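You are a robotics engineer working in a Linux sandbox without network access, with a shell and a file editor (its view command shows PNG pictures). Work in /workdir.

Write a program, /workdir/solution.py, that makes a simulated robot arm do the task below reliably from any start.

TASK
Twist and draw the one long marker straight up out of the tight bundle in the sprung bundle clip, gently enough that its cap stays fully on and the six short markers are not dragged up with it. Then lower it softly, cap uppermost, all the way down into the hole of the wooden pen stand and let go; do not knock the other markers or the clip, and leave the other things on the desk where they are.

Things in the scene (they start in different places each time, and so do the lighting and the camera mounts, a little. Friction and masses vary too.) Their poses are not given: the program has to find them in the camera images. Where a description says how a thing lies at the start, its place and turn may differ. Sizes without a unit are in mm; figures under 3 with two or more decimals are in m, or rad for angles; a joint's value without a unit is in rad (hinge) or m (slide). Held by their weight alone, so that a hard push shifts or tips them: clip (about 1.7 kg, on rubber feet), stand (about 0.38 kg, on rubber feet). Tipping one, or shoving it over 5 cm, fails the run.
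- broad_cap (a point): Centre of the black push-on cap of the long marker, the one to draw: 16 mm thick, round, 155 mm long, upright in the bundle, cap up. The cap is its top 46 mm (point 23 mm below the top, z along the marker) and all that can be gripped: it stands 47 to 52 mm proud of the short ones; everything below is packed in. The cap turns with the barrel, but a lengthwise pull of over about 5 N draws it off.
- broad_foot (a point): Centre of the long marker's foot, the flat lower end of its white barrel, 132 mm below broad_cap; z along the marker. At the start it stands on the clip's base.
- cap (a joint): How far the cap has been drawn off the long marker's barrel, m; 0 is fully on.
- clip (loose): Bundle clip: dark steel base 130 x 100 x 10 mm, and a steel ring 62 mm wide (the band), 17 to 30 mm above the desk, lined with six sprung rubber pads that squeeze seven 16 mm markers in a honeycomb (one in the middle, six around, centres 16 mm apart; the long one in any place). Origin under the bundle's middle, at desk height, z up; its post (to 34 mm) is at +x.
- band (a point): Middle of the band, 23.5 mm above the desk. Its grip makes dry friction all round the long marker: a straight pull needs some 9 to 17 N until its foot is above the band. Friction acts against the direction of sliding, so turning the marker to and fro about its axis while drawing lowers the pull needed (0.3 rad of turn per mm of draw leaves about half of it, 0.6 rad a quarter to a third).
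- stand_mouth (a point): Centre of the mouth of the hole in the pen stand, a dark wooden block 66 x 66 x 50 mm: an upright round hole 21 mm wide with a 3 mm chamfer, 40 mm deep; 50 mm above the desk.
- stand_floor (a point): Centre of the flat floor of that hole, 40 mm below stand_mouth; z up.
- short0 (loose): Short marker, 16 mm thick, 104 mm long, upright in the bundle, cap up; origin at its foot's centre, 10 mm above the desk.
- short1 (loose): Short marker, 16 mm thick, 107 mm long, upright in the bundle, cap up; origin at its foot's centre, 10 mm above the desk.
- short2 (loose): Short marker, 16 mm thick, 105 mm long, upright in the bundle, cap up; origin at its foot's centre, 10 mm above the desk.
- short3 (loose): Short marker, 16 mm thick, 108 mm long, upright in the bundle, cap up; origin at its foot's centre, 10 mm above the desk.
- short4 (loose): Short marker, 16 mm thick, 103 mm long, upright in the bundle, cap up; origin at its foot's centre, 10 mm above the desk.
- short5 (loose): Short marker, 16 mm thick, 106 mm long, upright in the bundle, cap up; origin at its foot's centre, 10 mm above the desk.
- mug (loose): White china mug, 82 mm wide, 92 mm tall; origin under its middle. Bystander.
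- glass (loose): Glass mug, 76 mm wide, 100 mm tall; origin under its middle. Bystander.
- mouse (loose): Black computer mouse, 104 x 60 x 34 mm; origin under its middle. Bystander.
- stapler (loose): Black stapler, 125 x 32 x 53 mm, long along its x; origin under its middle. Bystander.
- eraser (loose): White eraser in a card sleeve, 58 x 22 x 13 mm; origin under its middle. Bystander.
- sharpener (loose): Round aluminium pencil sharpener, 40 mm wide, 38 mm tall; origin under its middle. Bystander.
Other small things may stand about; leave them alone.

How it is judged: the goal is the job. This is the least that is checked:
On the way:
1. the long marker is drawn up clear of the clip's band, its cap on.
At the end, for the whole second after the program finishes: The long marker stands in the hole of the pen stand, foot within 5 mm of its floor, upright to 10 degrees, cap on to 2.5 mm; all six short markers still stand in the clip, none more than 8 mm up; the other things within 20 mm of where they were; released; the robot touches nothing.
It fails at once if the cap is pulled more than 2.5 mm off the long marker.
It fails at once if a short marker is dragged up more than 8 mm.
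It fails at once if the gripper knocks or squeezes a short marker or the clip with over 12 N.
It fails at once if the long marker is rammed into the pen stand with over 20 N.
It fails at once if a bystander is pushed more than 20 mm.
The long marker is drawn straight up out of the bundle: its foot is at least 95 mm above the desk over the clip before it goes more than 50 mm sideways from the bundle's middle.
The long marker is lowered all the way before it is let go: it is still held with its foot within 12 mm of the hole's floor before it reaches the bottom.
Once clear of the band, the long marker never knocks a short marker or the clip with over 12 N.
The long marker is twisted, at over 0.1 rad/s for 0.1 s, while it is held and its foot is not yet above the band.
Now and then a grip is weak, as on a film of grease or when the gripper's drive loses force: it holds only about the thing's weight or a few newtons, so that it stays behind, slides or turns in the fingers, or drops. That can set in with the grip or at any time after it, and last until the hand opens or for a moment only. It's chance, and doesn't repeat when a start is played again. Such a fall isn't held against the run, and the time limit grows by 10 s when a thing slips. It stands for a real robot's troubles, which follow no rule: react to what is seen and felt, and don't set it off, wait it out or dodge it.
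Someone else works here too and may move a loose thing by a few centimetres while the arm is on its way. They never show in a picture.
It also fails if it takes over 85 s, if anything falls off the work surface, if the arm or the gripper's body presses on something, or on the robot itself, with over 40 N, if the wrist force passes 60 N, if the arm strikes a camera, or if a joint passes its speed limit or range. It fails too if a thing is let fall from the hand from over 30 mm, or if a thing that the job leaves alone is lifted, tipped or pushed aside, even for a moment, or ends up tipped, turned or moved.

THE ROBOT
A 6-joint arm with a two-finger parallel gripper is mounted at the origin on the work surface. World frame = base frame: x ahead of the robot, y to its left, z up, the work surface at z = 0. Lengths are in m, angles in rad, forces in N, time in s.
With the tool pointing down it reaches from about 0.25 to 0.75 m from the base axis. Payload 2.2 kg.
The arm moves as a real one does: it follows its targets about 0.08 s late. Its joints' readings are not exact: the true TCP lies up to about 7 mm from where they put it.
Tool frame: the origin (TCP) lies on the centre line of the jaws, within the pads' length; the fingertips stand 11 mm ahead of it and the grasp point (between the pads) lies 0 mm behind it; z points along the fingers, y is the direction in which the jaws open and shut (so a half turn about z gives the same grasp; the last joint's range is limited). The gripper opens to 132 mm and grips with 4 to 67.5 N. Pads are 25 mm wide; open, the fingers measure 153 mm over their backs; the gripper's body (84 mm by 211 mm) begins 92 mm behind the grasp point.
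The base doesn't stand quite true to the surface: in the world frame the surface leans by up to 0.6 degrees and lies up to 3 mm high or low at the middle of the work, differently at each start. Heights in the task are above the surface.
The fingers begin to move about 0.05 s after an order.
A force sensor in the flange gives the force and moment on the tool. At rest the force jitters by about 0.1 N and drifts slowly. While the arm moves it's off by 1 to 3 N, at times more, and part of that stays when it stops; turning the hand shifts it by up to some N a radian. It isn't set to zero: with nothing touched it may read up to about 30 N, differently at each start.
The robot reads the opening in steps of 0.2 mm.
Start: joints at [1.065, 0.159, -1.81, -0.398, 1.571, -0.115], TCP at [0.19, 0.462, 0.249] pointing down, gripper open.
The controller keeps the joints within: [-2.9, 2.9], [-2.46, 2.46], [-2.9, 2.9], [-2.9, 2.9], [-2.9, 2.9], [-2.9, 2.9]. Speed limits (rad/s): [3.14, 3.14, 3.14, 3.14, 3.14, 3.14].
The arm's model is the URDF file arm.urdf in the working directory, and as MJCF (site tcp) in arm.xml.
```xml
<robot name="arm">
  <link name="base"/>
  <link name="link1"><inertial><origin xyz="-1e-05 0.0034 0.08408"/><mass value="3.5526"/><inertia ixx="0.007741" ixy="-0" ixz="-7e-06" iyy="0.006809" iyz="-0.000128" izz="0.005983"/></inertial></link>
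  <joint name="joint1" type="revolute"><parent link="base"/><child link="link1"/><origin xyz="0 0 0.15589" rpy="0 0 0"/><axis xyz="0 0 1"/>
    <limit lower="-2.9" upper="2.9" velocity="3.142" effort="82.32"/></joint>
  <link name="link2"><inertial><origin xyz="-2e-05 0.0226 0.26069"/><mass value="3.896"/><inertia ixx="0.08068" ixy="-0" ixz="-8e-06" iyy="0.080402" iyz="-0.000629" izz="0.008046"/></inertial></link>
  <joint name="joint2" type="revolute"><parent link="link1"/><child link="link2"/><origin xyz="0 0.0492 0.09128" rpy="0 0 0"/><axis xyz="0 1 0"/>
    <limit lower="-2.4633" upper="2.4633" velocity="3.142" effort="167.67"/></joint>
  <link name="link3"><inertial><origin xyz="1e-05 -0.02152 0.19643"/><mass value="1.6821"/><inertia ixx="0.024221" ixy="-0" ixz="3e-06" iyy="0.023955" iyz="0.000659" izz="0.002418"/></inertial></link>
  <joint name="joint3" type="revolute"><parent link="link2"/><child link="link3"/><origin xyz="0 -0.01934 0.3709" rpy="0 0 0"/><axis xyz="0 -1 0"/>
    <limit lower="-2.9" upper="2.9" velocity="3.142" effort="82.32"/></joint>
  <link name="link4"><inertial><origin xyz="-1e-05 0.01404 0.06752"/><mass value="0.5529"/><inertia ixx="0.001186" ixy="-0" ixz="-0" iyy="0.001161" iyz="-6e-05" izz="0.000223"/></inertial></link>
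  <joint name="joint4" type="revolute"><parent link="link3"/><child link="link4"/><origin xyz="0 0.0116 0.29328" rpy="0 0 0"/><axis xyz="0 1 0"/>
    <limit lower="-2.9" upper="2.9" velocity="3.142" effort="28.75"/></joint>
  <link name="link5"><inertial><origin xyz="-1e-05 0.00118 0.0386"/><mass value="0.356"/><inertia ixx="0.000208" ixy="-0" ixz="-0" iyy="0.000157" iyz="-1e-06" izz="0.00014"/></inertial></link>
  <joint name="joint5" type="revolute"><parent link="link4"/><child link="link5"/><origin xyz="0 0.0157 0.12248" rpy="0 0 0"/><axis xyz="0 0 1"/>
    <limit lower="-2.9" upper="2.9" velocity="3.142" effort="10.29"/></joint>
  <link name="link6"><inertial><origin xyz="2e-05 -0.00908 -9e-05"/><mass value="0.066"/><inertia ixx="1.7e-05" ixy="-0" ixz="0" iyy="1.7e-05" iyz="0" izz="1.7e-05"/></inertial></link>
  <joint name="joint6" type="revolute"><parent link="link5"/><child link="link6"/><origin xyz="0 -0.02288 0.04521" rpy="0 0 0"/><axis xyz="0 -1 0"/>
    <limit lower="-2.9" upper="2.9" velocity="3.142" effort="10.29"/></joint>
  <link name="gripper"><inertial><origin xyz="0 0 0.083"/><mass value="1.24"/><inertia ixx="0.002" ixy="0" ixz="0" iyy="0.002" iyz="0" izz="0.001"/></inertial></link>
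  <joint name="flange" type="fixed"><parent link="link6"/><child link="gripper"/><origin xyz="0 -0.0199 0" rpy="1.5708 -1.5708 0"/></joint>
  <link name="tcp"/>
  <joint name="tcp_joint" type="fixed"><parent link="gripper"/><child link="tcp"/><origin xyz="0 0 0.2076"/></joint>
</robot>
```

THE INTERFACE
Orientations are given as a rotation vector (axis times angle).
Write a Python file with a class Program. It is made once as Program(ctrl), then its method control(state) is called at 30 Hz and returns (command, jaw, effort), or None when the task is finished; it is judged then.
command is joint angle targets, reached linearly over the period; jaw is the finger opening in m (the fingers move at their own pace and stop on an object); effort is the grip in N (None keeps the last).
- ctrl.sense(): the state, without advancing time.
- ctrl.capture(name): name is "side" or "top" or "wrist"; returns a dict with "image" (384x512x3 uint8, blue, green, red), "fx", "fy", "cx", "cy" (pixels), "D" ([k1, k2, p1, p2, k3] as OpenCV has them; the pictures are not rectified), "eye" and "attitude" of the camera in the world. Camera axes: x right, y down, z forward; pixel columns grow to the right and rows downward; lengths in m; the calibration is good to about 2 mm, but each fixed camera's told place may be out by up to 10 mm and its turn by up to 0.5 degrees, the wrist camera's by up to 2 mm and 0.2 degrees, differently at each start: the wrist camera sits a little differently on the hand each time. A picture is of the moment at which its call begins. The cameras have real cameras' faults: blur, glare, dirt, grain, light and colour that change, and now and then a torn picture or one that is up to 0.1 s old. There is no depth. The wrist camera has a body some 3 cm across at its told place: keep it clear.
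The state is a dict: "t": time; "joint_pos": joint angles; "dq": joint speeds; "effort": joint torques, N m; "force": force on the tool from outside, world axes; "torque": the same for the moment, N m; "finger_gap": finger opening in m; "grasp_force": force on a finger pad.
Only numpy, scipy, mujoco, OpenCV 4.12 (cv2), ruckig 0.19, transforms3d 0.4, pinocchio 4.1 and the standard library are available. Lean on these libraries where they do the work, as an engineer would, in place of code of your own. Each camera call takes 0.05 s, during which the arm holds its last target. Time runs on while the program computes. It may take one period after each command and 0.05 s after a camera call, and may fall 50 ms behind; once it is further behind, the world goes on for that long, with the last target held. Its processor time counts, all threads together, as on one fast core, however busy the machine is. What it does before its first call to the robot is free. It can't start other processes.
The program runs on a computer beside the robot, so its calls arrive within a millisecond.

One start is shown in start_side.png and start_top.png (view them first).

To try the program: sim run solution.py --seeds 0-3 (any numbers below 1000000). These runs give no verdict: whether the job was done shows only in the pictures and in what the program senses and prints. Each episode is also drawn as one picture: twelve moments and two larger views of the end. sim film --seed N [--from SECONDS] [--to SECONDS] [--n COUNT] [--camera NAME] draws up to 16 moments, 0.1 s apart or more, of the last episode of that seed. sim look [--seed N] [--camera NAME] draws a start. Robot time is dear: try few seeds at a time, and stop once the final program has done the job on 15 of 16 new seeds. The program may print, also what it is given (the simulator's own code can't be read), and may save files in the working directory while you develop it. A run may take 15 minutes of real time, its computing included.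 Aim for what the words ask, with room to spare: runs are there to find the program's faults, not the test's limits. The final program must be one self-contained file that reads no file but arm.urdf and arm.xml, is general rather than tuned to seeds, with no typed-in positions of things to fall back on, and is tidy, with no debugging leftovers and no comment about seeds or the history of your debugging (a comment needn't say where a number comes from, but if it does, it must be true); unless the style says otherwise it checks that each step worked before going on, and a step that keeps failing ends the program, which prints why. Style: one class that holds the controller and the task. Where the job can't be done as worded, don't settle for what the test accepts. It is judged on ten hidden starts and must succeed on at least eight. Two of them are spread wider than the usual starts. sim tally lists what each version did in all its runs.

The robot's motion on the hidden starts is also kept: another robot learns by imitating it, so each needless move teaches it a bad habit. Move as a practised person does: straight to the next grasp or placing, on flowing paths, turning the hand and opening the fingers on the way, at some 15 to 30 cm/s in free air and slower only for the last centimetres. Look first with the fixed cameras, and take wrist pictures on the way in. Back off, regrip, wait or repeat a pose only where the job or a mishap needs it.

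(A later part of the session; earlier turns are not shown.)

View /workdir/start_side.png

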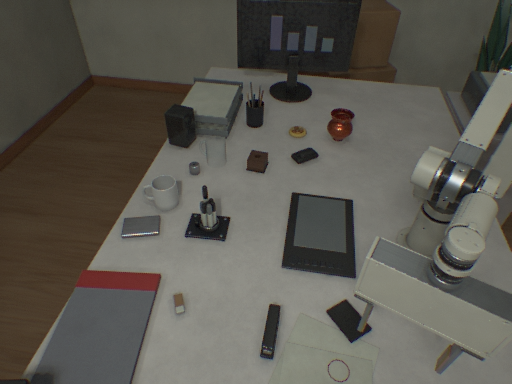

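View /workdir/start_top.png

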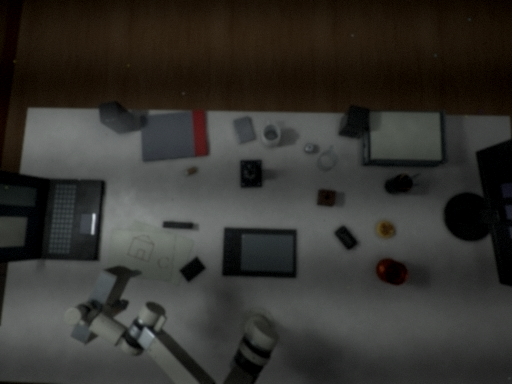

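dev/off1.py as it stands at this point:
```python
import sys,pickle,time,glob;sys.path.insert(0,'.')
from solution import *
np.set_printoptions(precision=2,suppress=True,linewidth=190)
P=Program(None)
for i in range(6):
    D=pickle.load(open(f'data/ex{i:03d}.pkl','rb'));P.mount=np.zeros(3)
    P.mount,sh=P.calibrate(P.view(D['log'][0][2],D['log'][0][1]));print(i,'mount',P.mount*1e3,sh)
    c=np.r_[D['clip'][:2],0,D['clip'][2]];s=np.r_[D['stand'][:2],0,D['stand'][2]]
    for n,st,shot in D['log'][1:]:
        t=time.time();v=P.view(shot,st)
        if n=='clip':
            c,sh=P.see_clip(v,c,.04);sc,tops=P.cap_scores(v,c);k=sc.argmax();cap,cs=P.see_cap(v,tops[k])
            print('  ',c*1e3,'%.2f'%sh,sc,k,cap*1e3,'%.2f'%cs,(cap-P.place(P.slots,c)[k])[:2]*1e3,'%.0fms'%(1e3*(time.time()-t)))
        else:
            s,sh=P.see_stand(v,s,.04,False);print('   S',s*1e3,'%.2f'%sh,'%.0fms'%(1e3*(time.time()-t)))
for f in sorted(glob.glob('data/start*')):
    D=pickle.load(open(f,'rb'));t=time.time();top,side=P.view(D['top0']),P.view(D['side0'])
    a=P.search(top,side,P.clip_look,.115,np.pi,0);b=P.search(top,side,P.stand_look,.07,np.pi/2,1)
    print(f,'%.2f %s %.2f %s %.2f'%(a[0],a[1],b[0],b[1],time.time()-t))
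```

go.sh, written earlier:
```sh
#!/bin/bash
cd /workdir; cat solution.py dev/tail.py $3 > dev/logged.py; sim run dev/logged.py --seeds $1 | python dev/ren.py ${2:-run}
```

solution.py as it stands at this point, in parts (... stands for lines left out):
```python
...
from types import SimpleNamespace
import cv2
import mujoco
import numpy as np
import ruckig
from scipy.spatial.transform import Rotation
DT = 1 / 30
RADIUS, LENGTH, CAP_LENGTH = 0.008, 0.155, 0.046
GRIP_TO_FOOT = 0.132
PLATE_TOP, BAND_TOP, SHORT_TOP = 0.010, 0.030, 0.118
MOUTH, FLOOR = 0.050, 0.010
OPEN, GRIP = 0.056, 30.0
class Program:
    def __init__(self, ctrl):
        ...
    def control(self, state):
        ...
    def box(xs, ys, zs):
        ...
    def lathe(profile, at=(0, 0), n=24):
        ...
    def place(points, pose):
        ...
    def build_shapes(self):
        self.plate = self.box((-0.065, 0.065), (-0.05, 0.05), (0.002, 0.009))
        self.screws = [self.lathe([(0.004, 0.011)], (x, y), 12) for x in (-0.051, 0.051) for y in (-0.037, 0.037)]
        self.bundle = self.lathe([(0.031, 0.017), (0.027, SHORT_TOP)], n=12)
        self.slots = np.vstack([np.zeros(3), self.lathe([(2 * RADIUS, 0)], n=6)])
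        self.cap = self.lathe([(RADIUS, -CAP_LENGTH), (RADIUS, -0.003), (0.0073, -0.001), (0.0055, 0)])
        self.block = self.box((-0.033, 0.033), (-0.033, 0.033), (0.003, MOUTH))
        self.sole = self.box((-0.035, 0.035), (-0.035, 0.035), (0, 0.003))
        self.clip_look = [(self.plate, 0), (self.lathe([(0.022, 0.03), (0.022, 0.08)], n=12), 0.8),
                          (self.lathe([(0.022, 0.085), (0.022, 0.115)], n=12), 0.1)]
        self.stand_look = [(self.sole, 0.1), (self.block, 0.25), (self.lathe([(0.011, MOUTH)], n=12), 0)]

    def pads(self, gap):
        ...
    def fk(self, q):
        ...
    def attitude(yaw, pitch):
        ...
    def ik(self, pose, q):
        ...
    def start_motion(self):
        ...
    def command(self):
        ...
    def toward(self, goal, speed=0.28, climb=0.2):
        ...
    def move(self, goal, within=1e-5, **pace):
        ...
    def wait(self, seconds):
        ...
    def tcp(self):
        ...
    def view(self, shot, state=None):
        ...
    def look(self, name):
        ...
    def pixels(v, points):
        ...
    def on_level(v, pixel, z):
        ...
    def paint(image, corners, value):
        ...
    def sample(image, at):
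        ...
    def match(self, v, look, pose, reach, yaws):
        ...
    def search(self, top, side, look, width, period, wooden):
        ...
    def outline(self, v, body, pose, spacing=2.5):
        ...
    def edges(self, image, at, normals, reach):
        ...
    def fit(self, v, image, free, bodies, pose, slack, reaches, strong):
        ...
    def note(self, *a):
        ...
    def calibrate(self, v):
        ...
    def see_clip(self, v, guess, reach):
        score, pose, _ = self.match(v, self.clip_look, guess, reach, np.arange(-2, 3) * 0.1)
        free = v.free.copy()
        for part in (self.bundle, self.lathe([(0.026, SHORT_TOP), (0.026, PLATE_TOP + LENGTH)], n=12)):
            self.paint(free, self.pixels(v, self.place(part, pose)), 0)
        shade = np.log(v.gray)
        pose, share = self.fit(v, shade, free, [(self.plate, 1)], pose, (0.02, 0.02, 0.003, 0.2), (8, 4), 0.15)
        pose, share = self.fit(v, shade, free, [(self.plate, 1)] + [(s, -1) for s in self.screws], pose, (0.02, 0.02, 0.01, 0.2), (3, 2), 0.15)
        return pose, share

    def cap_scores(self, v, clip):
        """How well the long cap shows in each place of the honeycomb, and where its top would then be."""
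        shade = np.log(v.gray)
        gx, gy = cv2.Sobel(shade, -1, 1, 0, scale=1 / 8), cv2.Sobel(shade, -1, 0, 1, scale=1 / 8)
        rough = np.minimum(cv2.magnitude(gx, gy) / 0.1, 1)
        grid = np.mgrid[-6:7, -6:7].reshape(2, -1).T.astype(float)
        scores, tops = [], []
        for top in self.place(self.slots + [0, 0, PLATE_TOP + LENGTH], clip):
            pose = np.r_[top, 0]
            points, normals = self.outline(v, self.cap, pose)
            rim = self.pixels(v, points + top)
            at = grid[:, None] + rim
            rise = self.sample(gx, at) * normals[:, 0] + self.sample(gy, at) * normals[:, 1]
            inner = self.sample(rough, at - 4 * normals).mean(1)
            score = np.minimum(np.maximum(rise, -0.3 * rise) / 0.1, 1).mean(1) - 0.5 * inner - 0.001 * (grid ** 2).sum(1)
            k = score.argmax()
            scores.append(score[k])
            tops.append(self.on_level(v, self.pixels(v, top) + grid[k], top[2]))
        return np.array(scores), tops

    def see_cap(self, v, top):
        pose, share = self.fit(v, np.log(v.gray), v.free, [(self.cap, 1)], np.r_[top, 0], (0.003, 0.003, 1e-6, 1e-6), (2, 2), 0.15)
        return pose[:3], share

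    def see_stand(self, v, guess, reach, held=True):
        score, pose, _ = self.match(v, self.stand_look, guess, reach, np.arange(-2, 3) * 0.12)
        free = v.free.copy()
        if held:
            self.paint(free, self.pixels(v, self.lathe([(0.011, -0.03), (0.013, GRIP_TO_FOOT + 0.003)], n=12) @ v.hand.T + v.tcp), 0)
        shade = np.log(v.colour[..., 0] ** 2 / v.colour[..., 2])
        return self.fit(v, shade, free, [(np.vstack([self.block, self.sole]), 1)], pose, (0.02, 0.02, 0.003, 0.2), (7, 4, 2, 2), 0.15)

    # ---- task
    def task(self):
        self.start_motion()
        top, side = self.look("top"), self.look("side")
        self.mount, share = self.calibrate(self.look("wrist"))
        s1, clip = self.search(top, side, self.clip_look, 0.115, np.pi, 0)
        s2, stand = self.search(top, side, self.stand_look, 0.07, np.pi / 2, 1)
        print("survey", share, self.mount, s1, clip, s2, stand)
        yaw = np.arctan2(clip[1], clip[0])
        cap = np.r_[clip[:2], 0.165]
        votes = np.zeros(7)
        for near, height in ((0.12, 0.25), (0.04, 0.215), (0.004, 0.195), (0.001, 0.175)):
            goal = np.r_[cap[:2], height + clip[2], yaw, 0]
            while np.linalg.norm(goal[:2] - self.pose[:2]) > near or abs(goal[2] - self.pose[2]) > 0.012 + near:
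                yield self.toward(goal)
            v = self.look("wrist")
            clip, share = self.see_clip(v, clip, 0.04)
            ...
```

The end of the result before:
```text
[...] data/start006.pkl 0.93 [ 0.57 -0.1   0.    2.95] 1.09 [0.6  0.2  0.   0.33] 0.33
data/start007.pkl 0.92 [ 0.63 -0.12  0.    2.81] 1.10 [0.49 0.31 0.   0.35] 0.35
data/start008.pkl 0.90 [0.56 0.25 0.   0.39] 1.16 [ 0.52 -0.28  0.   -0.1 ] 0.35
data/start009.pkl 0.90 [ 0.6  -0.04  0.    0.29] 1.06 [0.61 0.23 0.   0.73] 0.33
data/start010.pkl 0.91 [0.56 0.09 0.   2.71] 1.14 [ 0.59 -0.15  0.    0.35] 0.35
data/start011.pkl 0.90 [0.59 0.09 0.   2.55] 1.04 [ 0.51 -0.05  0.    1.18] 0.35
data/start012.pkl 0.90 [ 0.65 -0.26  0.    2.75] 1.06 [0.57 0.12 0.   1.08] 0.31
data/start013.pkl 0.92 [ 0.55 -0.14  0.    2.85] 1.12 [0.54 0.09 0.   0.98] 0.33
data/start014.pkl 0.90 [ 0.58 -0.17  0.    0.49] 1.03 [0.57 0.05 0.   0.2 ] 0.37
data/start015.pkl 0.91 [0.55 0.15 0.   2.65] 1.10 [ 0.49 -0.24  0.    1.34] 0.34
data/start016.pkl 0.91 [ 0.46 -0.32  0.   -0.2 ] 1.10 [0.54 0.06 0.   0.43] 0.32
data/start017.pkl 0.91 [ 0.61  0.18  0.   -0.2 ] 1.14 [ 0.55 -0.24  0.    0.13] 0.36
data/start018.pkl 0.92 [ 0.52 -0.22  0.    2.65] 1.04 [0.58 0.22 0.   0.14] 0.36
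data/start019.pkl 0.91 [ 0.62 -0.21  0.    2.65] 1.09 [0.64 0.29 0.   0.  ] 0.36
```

```bash
cd /workdir; cat > dev/off2.py <<'E'
import sys,pickle,time,glob;sys.path.insert(0,'.')
from solution import *
P=Program(None);ims=[]
truth=[1,4,0,4,6,3]
for i in range(6):
    D=pickle.load(open(f'data/ex{i:03d}.pkl','rb'));P.mount=np.zeros(3)
    P.mount,sh=P.calibrate(P.view(D['log'][0][2],D['log'][0][1]))
    c=np.r_[D['clip'][:2],0,D['clip'][2]]
    n,st,shot=D['log'][4];v=P.view(shot,st);c,sh=P.see_clip(v,c,.04);c,sh=P.see_clip(v,c,.01)
    s=1 if np.cos(c[3])>0 else -1
    pos=P.place(P.slots-[.005*s,0,0],c)
    o=np.round(P.pixels(v,pos[0]+[0,0,.1])).astype(int)-60
    im=cv2.resize(v.image[o[1]:o[1]+130,o[0]:o[0]+120],None,fx=5,fy=5,interpolation=cv2.INTER_CUBIC)
    im=np.clip(255*(im/np.percentile(im,97))**.7,0,255).astype(np.uint8)
    for k,p in enumerate(pos):
        if k==truth[i]: pts,_=P.outline(v,P.cap,np.r_[p+[0,0,.165],0]);pts=pts+p+[0,0,.165];col=(0,255,0)
        else: pts=np.array([p+[0,0,.115]]);col=(0,0,255)
        for u in (P.pixels(v,pts)-o+.5)*5-.5: cv2.circle(im,tuple(np.round(u).astype(int)),2,col,-1)
    ims.append(im)
cv2.imwrite('pics/z.png',np.vstack([np.hstack(ims[:3]),np.hstack(ims[3:])]))
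E
python dev/off2.py
```

View /workdir/pics/z.png

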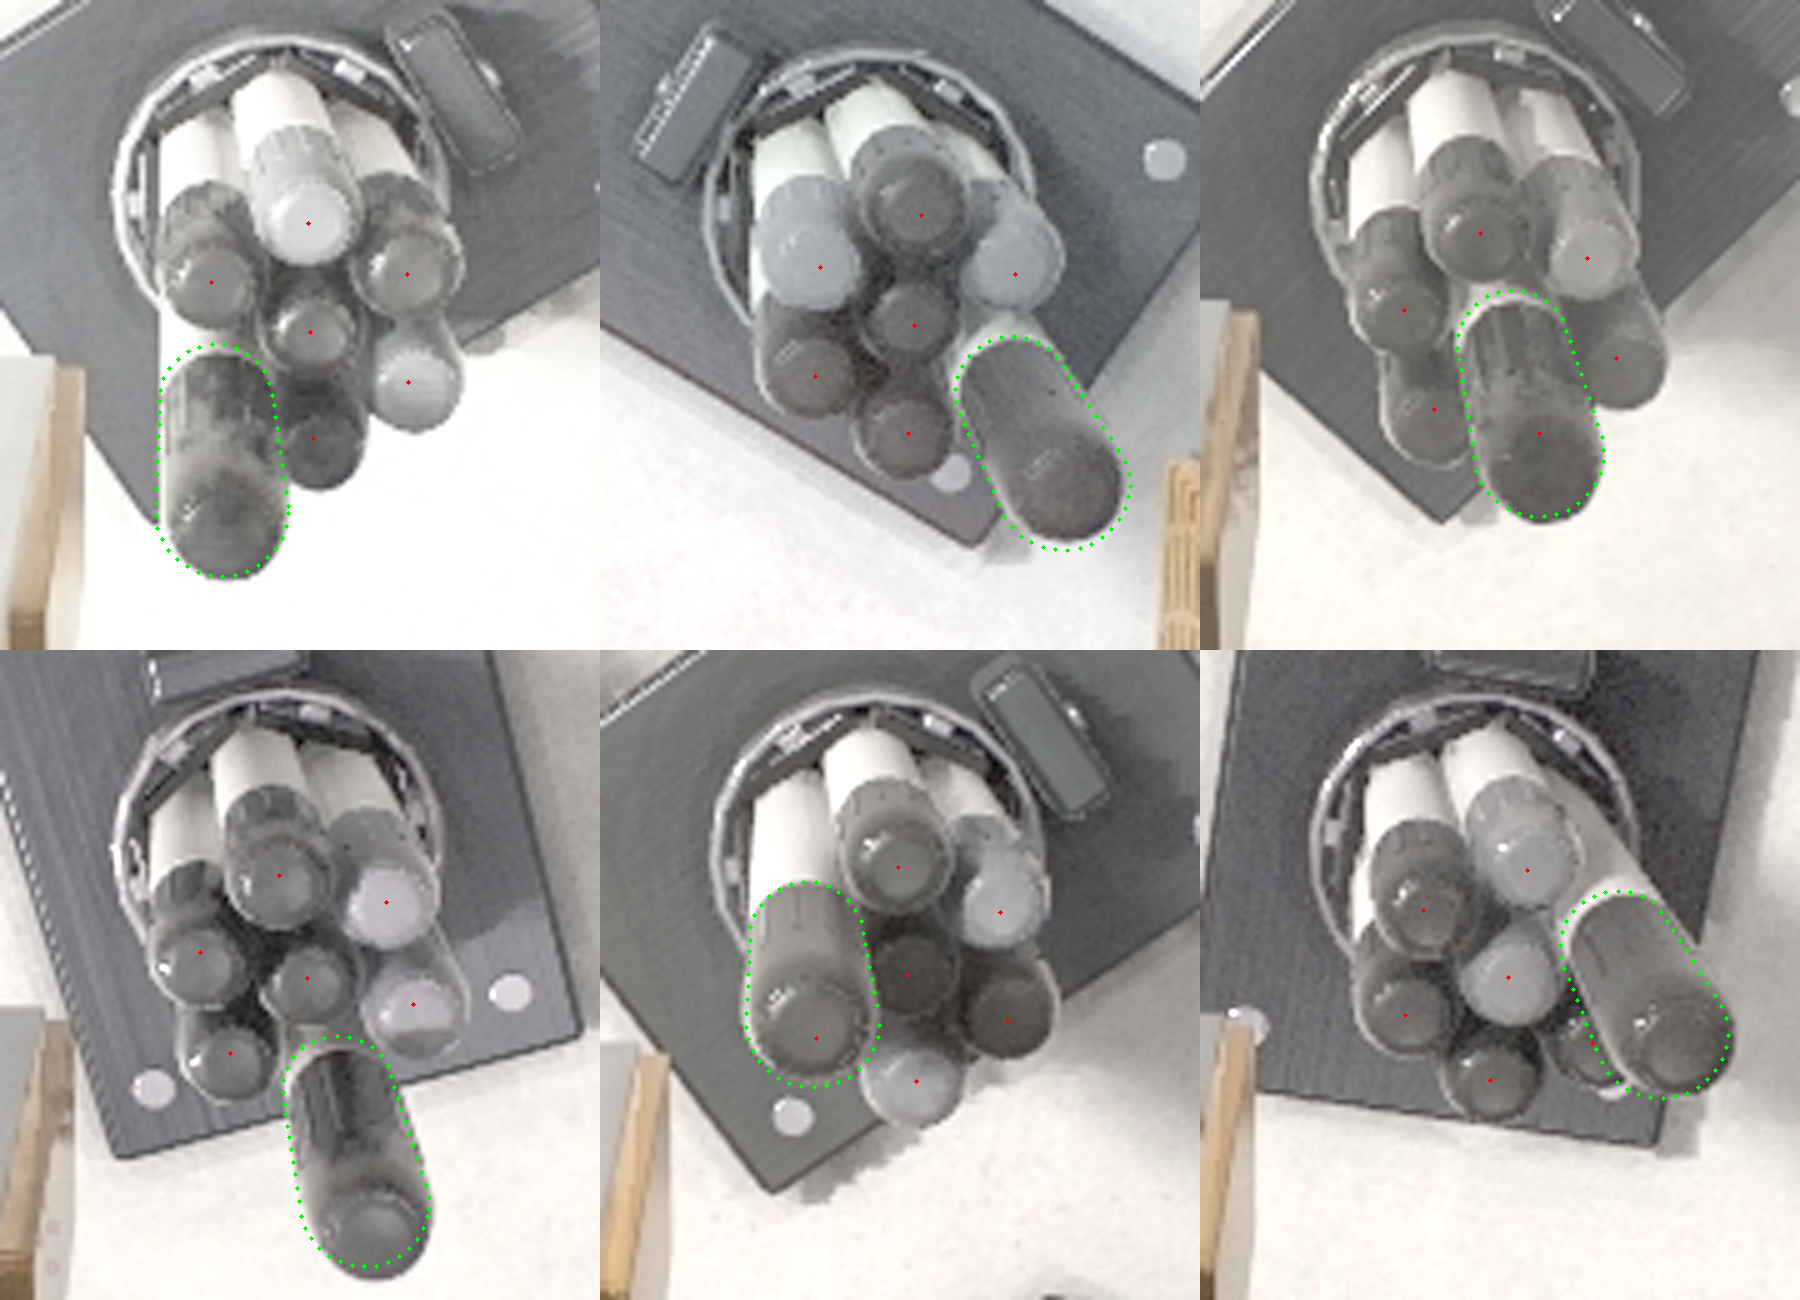

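```bash
cd /workdir; python - <<'E'
s=open('solution.py').read()
a=s.index('    def cap_scores');b=s.index('    def see_cap')
s=s[:a]+'''    def cap_scores(self, v, clip):
        """Evidence for the long marker in each of the places it may have, and where its top would then be."""
        feet = self.place(self.slots, clip)
        barrels, caps = ([[self.pixels(v, part + foot) for foot in feet] for part in parts] for parts in (self.barrels, self.caps))
        extent = np.vstack(barrels[0] + caps[1])
        low = np.floor(extent.min(0)).astype(int) - 8
        size = np.ceil(extent.max(0)).astype(int) + 9 - low
        shade, free = (cv2.warpAffine(a, np.c_[np.eye(2), -low], tuple(size)) for a in (np.log(v.gray), v.free))
        mask = np.zeros_like(free)
        self.paint(mask, extent - low, 1)
        mask = mask & free > 0
        if mask.sum() < 500:
            return np.zeros(len(feet)), feet + [0, 0, LENGTH]
        ground = np.ones_like(shade)
        self.paint(ground, self.pixels(v, self.place(self.plate, clip)) - low, 0)
        far_first = np.argsort(-np.linalg.norm(feet - v.eye, axis=1))
        gx, gy = cv2.Sobel(shade, -1, 1, 0, scale=1 / 8), cv2.Sobel(shade, -1, 0, 1, scale=1 / 8)
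        rough = np.minimum(cv2.magnitude(gx, gy) / 0.1, 1)
        grid = np.mgrid[-4:5, -4:5].reshape(2, -1).T.astype(float)
        scores, tops = [], []
        for i, top in enumerate(feet + [0, 0, LENGTH]):
            drawing = ground.copy()
            for j in far_first[far_first // 7 == i // 7]:
                self.paint(drawing, barrels[int(i == j)][j] - low, 1)
                self.paint(drawing, caps[int(i == j)][j] - low, 0 if i == j else 0.15)
            likeness = np.corrcoef(cv2.blur(drawing, (3, 3))[mask], shade[mask])[0, 1]
            points, normals = self.outline(v, self.cap, np.r_[top, 0])
            at = grid[:, None] + self.pixels(v, points + top) - low
            rise = self.sample(gx, at) * normals[:, 0] + self.sample(gy, at) * normals[:, 1]
            inner = self.sample(rough, at - 4 * normals).mean(1)
            sharp = np.minimum(np.maximum(rise, -0.3 * rise) / 0.1, 1).mean(1) - 0.5 * inner - 0.003 * (grid ** 2).sum(1)
            k = sharp.argmax()
            scores.append((likeness, sharp[k]))
            tops.append(self.on_level(v, self.pixels(v, top) + grid[k], top[2]))
        self.parts = np.array(scores).T
        return np.array(scores) @ [2, 1], np.array(tops)

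'''+s[b:]
s=s.replace('''        self.slots = np.vstack([np.zeros(3), self.lathe([(2 * RADIUS, 0)], n=6)])
        self.cap = self.lathe([(RADIUS, -CAP_LENGTH), (RADIUS, -0.003), (0.0073, -0.001), (0.0055, 0)])
''','''        honeycomb = np.vstack([np.zeros(3), self.lathe([(2 * RADIUS, 0)], n=6)])
        self.slots = np.vstack([honeycomb + [x, 0, PLATE_TOP] for x in (-0.005, 0.005)])
        self.cap = self.lathe([(0.0077, -CAP_LENGTH), (0.0075, -0.003), (0.0068, -0.001), (0.005, 0)])
        self.barrels = [self.lathe([(RADIUS, 0.02), (RADIUS, z)], n=12) for z in (0.07, LENGTH - CAP_LENGTH)]
        self.caps = [self.lathe([(0.0075, z0), (0.0075, z1)], n=12) for z0, z1 in ((0.07, 0.104), (LENGTH - CAP_LENGTH, LENGTH - 0.001))]
''').replace("self.lathe([(0.031, 0.017), (0.027, SHORT_TOP)], n=12)","self.lathe([(0.036, 0.017), (0.031, SHORT_TOP)], n=12)").replace("self.lathe([(0.026, SHORT_TOP), (0.026, PLATE_TOP + LENGTH)], n=12)","self.lathe([(0.029, SHORT_TOP), (0.029, PLATE_TOP + LENGTH)], n=12)").replace("np.zeros(7)","np.zeros(14)")
open('solution.py','w').write(s)
E
cat > dev/off1.py <<'E'
import sys,pickle,time,glob;sys.path.insert(0,'.')
from solution import *
np.set_printoptions(precision=2,suppress=True,linewidth=190)
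P=Program(None)
def mg(s): o=np.argsort(-s);return '%2d %.2f (+%.2f)'%(o[0],s[o[0]],s[o[0]]-s[o[1]])
for i in range(6):
    D=pickle.load(open(f'data/ex{i:03d}.pkl','rb'));P.mount=np.zeros(3)
    P.mount,sh=P.calibrate(P.view(D['log'][0][2],D['log'][0][1]));print(i,'mount',P.mount*1e3,sh)
    c=np.r_[D['clip'][:2],0,D['clip'][2]]
    for n,st,shot in D['log'][1:5]:
        t=time.time();v=P.view(shot,st)
        c,sh=P.see_clip(v,c,.04);sc,tops=P.cap_scores(v,c);k=sc.argmax();cap,cs=P.see_cap(v,tops[k])
        print('  ',c*1e3,'%.2f'%sh,mg(P.parts[0]),mg(P.parts[1]),mg(sc),cap*1e3,'%.2f'%cs,(cap-P.place(P.slots,c)[k])[:2]*1e3,'%.0fms'%(1e3*(time.time()-t)))
E
python dev/off1.py
```

```text
0 mount [ 0.88 -0.81  0.37] 0.8538011695906432
   [ 555.47  247.72    3.03 2560.56] 0.90  8 0.84 (+0.08)  8 0.45 (+0.21)  8 2.13 (+0.37) [537.6  258.37 168.03] 0.55 [-0.32 -0.89] 26ms
   [ 554.77  247.88    4.51 2559.29] 0.81  8 0.78 (+0.02) 13 0.42 (+0.01)  8 1.98 (+0.03) [537.88 258.17 169.51] 0.58 [ 0.65 -1.27] 24ms
   [ 554.43  247.69    4.15 2559.22] 0.92  8 0.79 (+0.02)  8 0.42 (+0.17)  8 1.99 (+0.28) [536.51 258.36 169.15] 0.69 [-0.39 -0.88] 25ms
   [ 554.46  247.59    4.15 2559.93] 0.93  8 0.80 (+0.08)  8 0.42 (+0.24)  8 2.02 (+0.43) [536.43 258.2  169.15] 0.72 [-0.49 -0.92] 25ms
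1 mount [ 0.6   1.09 -0.  ] 0.7873563218390804
   [ 552.14 -296.66  -10.84  537.78] 0.94  4 0.69 (+0.09)  4 0.63 (+0.30)  4 2.01 (+0.62) [ 535.42 -309.31  154.16] 0.68 [ 1.32 -1.89] 24ms
   [ 551.32 -295.06   -5.11  530.98] 0.91  1 0.55 (+0.00)  4 0.49 (+0.09)  4 1.59 (+0.29) [ 534.49 -305.37  159.89] 0.62 [1.28 0.33] 24ms
   [ 553.   -293.6    -0.51  533.54] 0.86  4 0.70 (+0.06)  4 0.51 (+0.17)  4 1.91 (+0.30) [ 535.58 -305.13  164.49] 0.47 [ 0.66 -0.85] 23ms
   [ 553.17 -293.58   -0.36  534.95] 0.92  4 0.75 (+0.10)  4 0.53 (+0.12)  4 2.04 (+0.32) [ 535.55 -304.92  164.64] 0.50 [ 0.44 -0.64] 24ms
2 mount [ 1.03 -0.42 -0.04] 0.7558139534883721
   [ 560.41  140.54   -3.21 2646.53] 0.97  7 0.87 (+0.08)  7 0.53 (+0.28)  7 2.28 (+0.45) [555.82 141.54 161.79] 0.53 [-0.19 -1.38] 24ms
   [ 559.73  141.31   -1.59 2647.23] 0.96  7 0.80 (+0.03)  7 0.48 (+0.24)  7 2.09 (+0.33) [554.82 142.68 163.41] 0.51 [-0.51 -1.  ] 24ms
   [ 559.37  141.68   -1.41 2645.65] 0.87  7 0.86 (+0.03)  7 0.48 (+0.23)  7 2.20 (+0.35) [553.68 143.48 163.59] 0.54 [-1.29 -0.58] 23ms
   [ 559.31  141.68   -1.15 2647.5 ] 0.80  7 0.89 (+0.08)  7 0.45 (+0.10)  7 2.23 (+0.26) [553.9  143.09 163.85] 0.62 [-1.   -0.97] 24ms
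3 mount [-0.45 -0.18  0.75] 0.6971428571428572
   [ 625.22 -113.13   -4.06   95.3 ] 0.98  4 0.79 (+0.07)  4 0.59 (+0.29)  4 2.16 (+0.61) [ 602.83 -116.42  160.94] 0.76 [-1.48 -1.29] 24ms
   [ 624.92 -112.6    -2.18   92.38] 0.89  2 0.61 (+0.04)  4 0.46 (+0.15)  4 1.60 (+0.06) [ 602.3  -115.55  162.82] 0.69 [-1.71 -1.01] 24ms
   [ 624.42 -112.9    -2.61   93.34] 0.88  4 0.58 (+0.11)  4 0.62 (+0.32)  4 1.77 (+0.56) [ 601.46 -115.46  162.39] 0.85 [-2.04 -0.61] 22ms
   [ 624.45 -112.81   -2.06   94.76] 0.86  4 0.66 (+0.14)  4 0.68 (+0.34)  4 2.00 (+0.63) [ 601.59 -115.54  162.94] 0.89 [-1.95 -0.75] 24ms
4 mount [-0.72 -0.39  0.62] 0.807909604519774
   [ 499.69  231.91   -2.12 2639.  ] 0.97 13 0.85 (+0.08) 13 0.68 (+0.45) 13 2.38 (+0.64) [495.27 250.04 162.88] 0.63 [ 0.3  -0.27] 24ms
   [ 498.78  232.4    -0.15 2637.97] 0.97 13 0.73 (+0.05)  7 0.44 (+0.04) 13 1.85 (+0.06) [495.9  251.   164.85] 0.39 [1.82 0.18] 23ms
   [ 498.47  232.52    0.41 2634.71] 0.93 13 0.72 (+0.01) 13 0.47 (+0.15) 13 1.91 (+0.17) [494.28 249.97 165.41] 0.47 [ 0.45 -0.97] 25ms
   [ 498.63  232.52    0.34 2635.07] 0.91 13 0.76 (+0.01) 13 0.52 (+0.18) 13 2.04 (+0.19) [494.89 250.89 165.34] 0.58 [ 0.9  -0.05] 25ms
5 mount [-1.5  -0.69 -0.79] 0.7287234042553191
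   [ 614.46  -71.94   -4.95 2879.88] 0.85 10 0.84 (+0.17) 10 0.74 (+0.48) 10 2.42 (+0.84) [614.01 -88.38 160.05] 0.96 [ 0.24 -2.28] 24ms
   [ 614.42  -71.11   -2.18 2880.44] 0.97 10 0.75 (+0.12) 10 0.61 (+0.22) 10 2.11 (+0.53) [613.47 -86.73 162.82] 0.74 [-0.27 -1.45] 23ms
   [ 614.23  -70.92   -1.57 2880.36] 0.95 10 0.74 (+0.04) 10 0.49 (+0.08) 10 1.96 (+0.34) [613.24 -86.35 163.43] 0.57 [-0.3  -1.27] 22ms
   [ 614.24  -70.87   -1.48 2880.93] 0.95 10 0.79 (+0.08) 10 0.51 (+0.16) 10 2.10 (+0.36) [613.25 -86.46 163.52] 0.56 [-0.31 -1.42] 23ms
```

```bash
cd /workdir; dev/go.sh 0-1
cat > dev/plot.py <<'E'
import sys,pickle;sys.path.insert(0,'.')
from solution import *
P=Program(None)
def panel(t,ys,names,W=1500,H=190):
    im=np.full((H,W,3),255,np.uint8);ys=np.array(ys);lo,hi=ys.min(),ys.max()+1e-9
    X=60+(t-t[0])/(t[-1]-t[0])*(W-70)
    for s in range(int(t[0])+1,int(t[-1])+1):
        x=int(np.interp(s,t,X));cv2.line(im,(x,0),(x,H),(225,)*3);cv2.putText(im,str(s),(x,H-2),0,.35,(90,)*3)
    for f in np.linspace(0,1,5):
        y=int(H-14-f*(H-24));cv2.line(im,(60,y),(W,y),(225,)*3);cv2.putText(im,'%.3g'%(lo+f*(hi-lo)),(2,y+4),0,.4,(0,)*3)
    for i,(y,n) in enumerate(zip(ys,names)):
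        c=[(0,0,220),(0,150,0),(220,0,0),(0,0,0)][i]
        cv2.polylines(im,[np.c_[X,H-14-(y-lo)/(hi-lo)*(H-24)].astype(np.int32)],False,c,1,cv2.LINE_AA);cv2.putText(im,n,(70+90*i,14),0,.45,c)
    return im
D=pickle.load(open(f'data/{sys.argv[1]}.pkl','rb'));L=D['log']
if len(sys.argv)>2: L=[l for l in L if float(sys.argv[2])<=l[0]['t']<=float(sys.argv[3])]
t=np.array([l[0]['t'] for l in L]);g=lambda k:np.array([l[0][k] for l in L])
F=g('force')-g('force')[0];M=g('torque')-g('torque')[0];tcp=np.array([P.fk(q)[0] for q in g('joint_pos')]);cmd=np.array([l[2] for l in L])
vel=np.gradient(tcp,t,axis=0)
cv2.imwrite('pics/plot.png',np.vstack([panel(t,[tcp[:,2],cmd[:,2]],['z','cmd']),panel(t,vel.T,['vx','vy','vz']),panel(t,np.clip((tcp-cmd[:,:3]).T*1e3,-3,3),['ex','ey','ez']),panel(t,[g('joint_pos')[:,5],g('dq')[:,5]],['q6','dq6']),panel(t,F.T,['Fx','Fy','Fz']),panel(t,M.T[2:],['Mz']),panel(t,M.T[:2],['Mx','My']),panel(t,[g('grasp_force'),np.minimum(g('finger_gap')*1e3,60)],['grip','gap'])]))
ims=[]
for n,st,s in D['shots']:
    if n=='wrist' and t[0]-.3<=st['t']<=t[-1]+.3:
        im=s['image'][20:320,130:430].copy();cv2.putText(im,'%.2f'%st['t'],(3,16),0,.6,(0,0,255),2);ims.append(im)
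ims+=[ims[0]*0]*(-len(ims)%6);cv2.imwrite('pics/shots.png',np.vstack([np.hstack(ims[i:i+6]) for i in range(0,len(ims),6)]))
E
python dev/plot.py run000
```

View /workdir/pics/plot.png

View /workdir/pics/shots.png

```text
seed 0: ran (24.37 s, 0.28 s of it while the program computed)
  peaks (forces smoothed over 0.04 s; joint_speed as a share of its limit): {'wrist_N': 11.55, 'joint_speed': 0.83}
  printed:
    survey 0.8546511627906976 [ 0.0009 -0.0008  0.0004] 0.87210834 [0.5557 0.2533 0.     2.5489] 1.107874 [ 0.5654 -0.0981  0.      0.2927]
    clip 1.7667 [0.5568 0.2466 0.004  2.5535] 0.8598726114649682 [0.8762 1.0353 1.1195 0.6913 0.6424 0.575  0.8162 1.3124 2.1084 1.5731 1.3841 1.0379 1.1518 1.7685] [0.54   0.2572 0.169 ] 0.425531914893617
    clip 2.0833 [0.5558 0.2474 0.0117 2.5523] 0.7763975155279503 [1.2175 1.1058 0.7032 1.1339 1.0166 1.278  1.2357 1.7033 1.9411 1.1977 1.2546 1.6049 1.6583 2.0171] [0.5397 0.2594 0.1767] 0.55
    clip 2.3333 [0.5567 0.2471 0.0158 2.5566] 0.7415730337078652 [0.9454 0.9887 0.6887 0.7822 1.1178 1.1956 1.1383 1.3632 1.6907 0.8323 1.1753 1.4082 1.6188 1.7952] [0.5402 0.2601 0.1808] 0.37209302325581395
    clip 2.55 [0.5571 0.247  0.0179 2.5582] 0.7248677248677249 [0.9466 1.0576 0.6351 0.8915 1.0947 1.2334 1.2725 1.4513 1.6755 0.8487 0.9909 1.1786 1.5116 1.6846] [0.5412 0.2602 0.1829] 0.391304347826087
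    stand 18.5333 [ 0.5612 -0.1067 -0.0011  0.2657] 0.9090909090909091
    stand 18.85 [ 0.5614 -0.1044  0.0028  0.2686] 0.9433962264150944
    stand 19.4 [ 0.5617 -0.1051  0.0039  0.2715] 0.9888888888888889
    stand 19.65 [ 0.562  -0.1051  0.0051  0.27  ] 0.9782608695652174
    down 0.016732380663586982 9.002283378718957
    TAG 4079051
seed 1: ran (29.35 s, 0.27 s of it while the program computed)
  peaks (forces smoothed over 0.04 s; joint_speed as a share of its limit): {'wrist_N': 6.69, 'joint_speed': 0.83}
  printed:
    survey 0.7586206896551724 [ 0.0006  0.0011 -0.    ] 0.91301 [ 0.5484 -0.282   0.      0.5927] 1.0273862 [ 0.643   0.2994  0.     -0.1   ]
    clip 3.2167 [ 0.5525 -0.2998 -0.0123  0.5266] 0.8208955223880597 [1.1934 1.2788 1.3361 1.4811 2.2209 0.9208 0.8982 0.9571 0.776  1.2703 1.1416 0.9941 0.3552 0.5503] [ 0.5359 -0.3124  0.1527] 0.64
    clip 3.6667 [ 0.5511 -0.2959 -0.007   0.528 ] 0.8595505617977528 [0.7587 1.0884 1.0289 1.1107 1.2419 1.0316 0.8904 0.5783 0.286  0.3658 0.355  0.0589 0.134  0.3714] [ 0.534  -0.3045  0.158 ] 0.3783783783783784
    clip 4.15 [ 0.553  -0.2933 -0.0002  0.5336] 0.8870056497175142 [1.6245 1.6431 1.4495 1.0285 2.0327 1.4796 1.902  1.4133 1.2372 0.7134 1.0765 1.175  1.1402 1.2899] [ 0.5351 -0.3046  0.1648] 0.5957446808510638
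    clip 4.4333 [ 0.554  -0.2937 -0.0027  0.5389] 0.8081395348837209 [1.5952 1.6017 1.3652 0.7409 1.9802 1.3985 1.8228 1.3763 1.1899 1.0242 0.7303 1.134  1.0862 1.2689] [ 0.5358 -0.3046  0.1623] 0.6739130434782609
    stand 21.35 [ 0.6526  0.2879 -0.0005 -0.1029] 0.9541284403669725
    stand 21.6 [ 0.6532  0.2876 -0.0015 -0.1085] 0.8737864077669902
    stand 22.1833 [ 0.654   0.2876  0.0018 -0.1081] 0.9484536082474226
    stand 22.4333 [ 0.6542  0.2876  0.0025 -0.1096] 0.9387755102040817
    down 0.004006217448576738 -0.12587439996016947
    TAG 4148483
seed 0 drawn, picture: /workdir/pics/film_32_0.png
seed 1 drawn, picture: /workdir/pics/film_32_1.png
2 run
```

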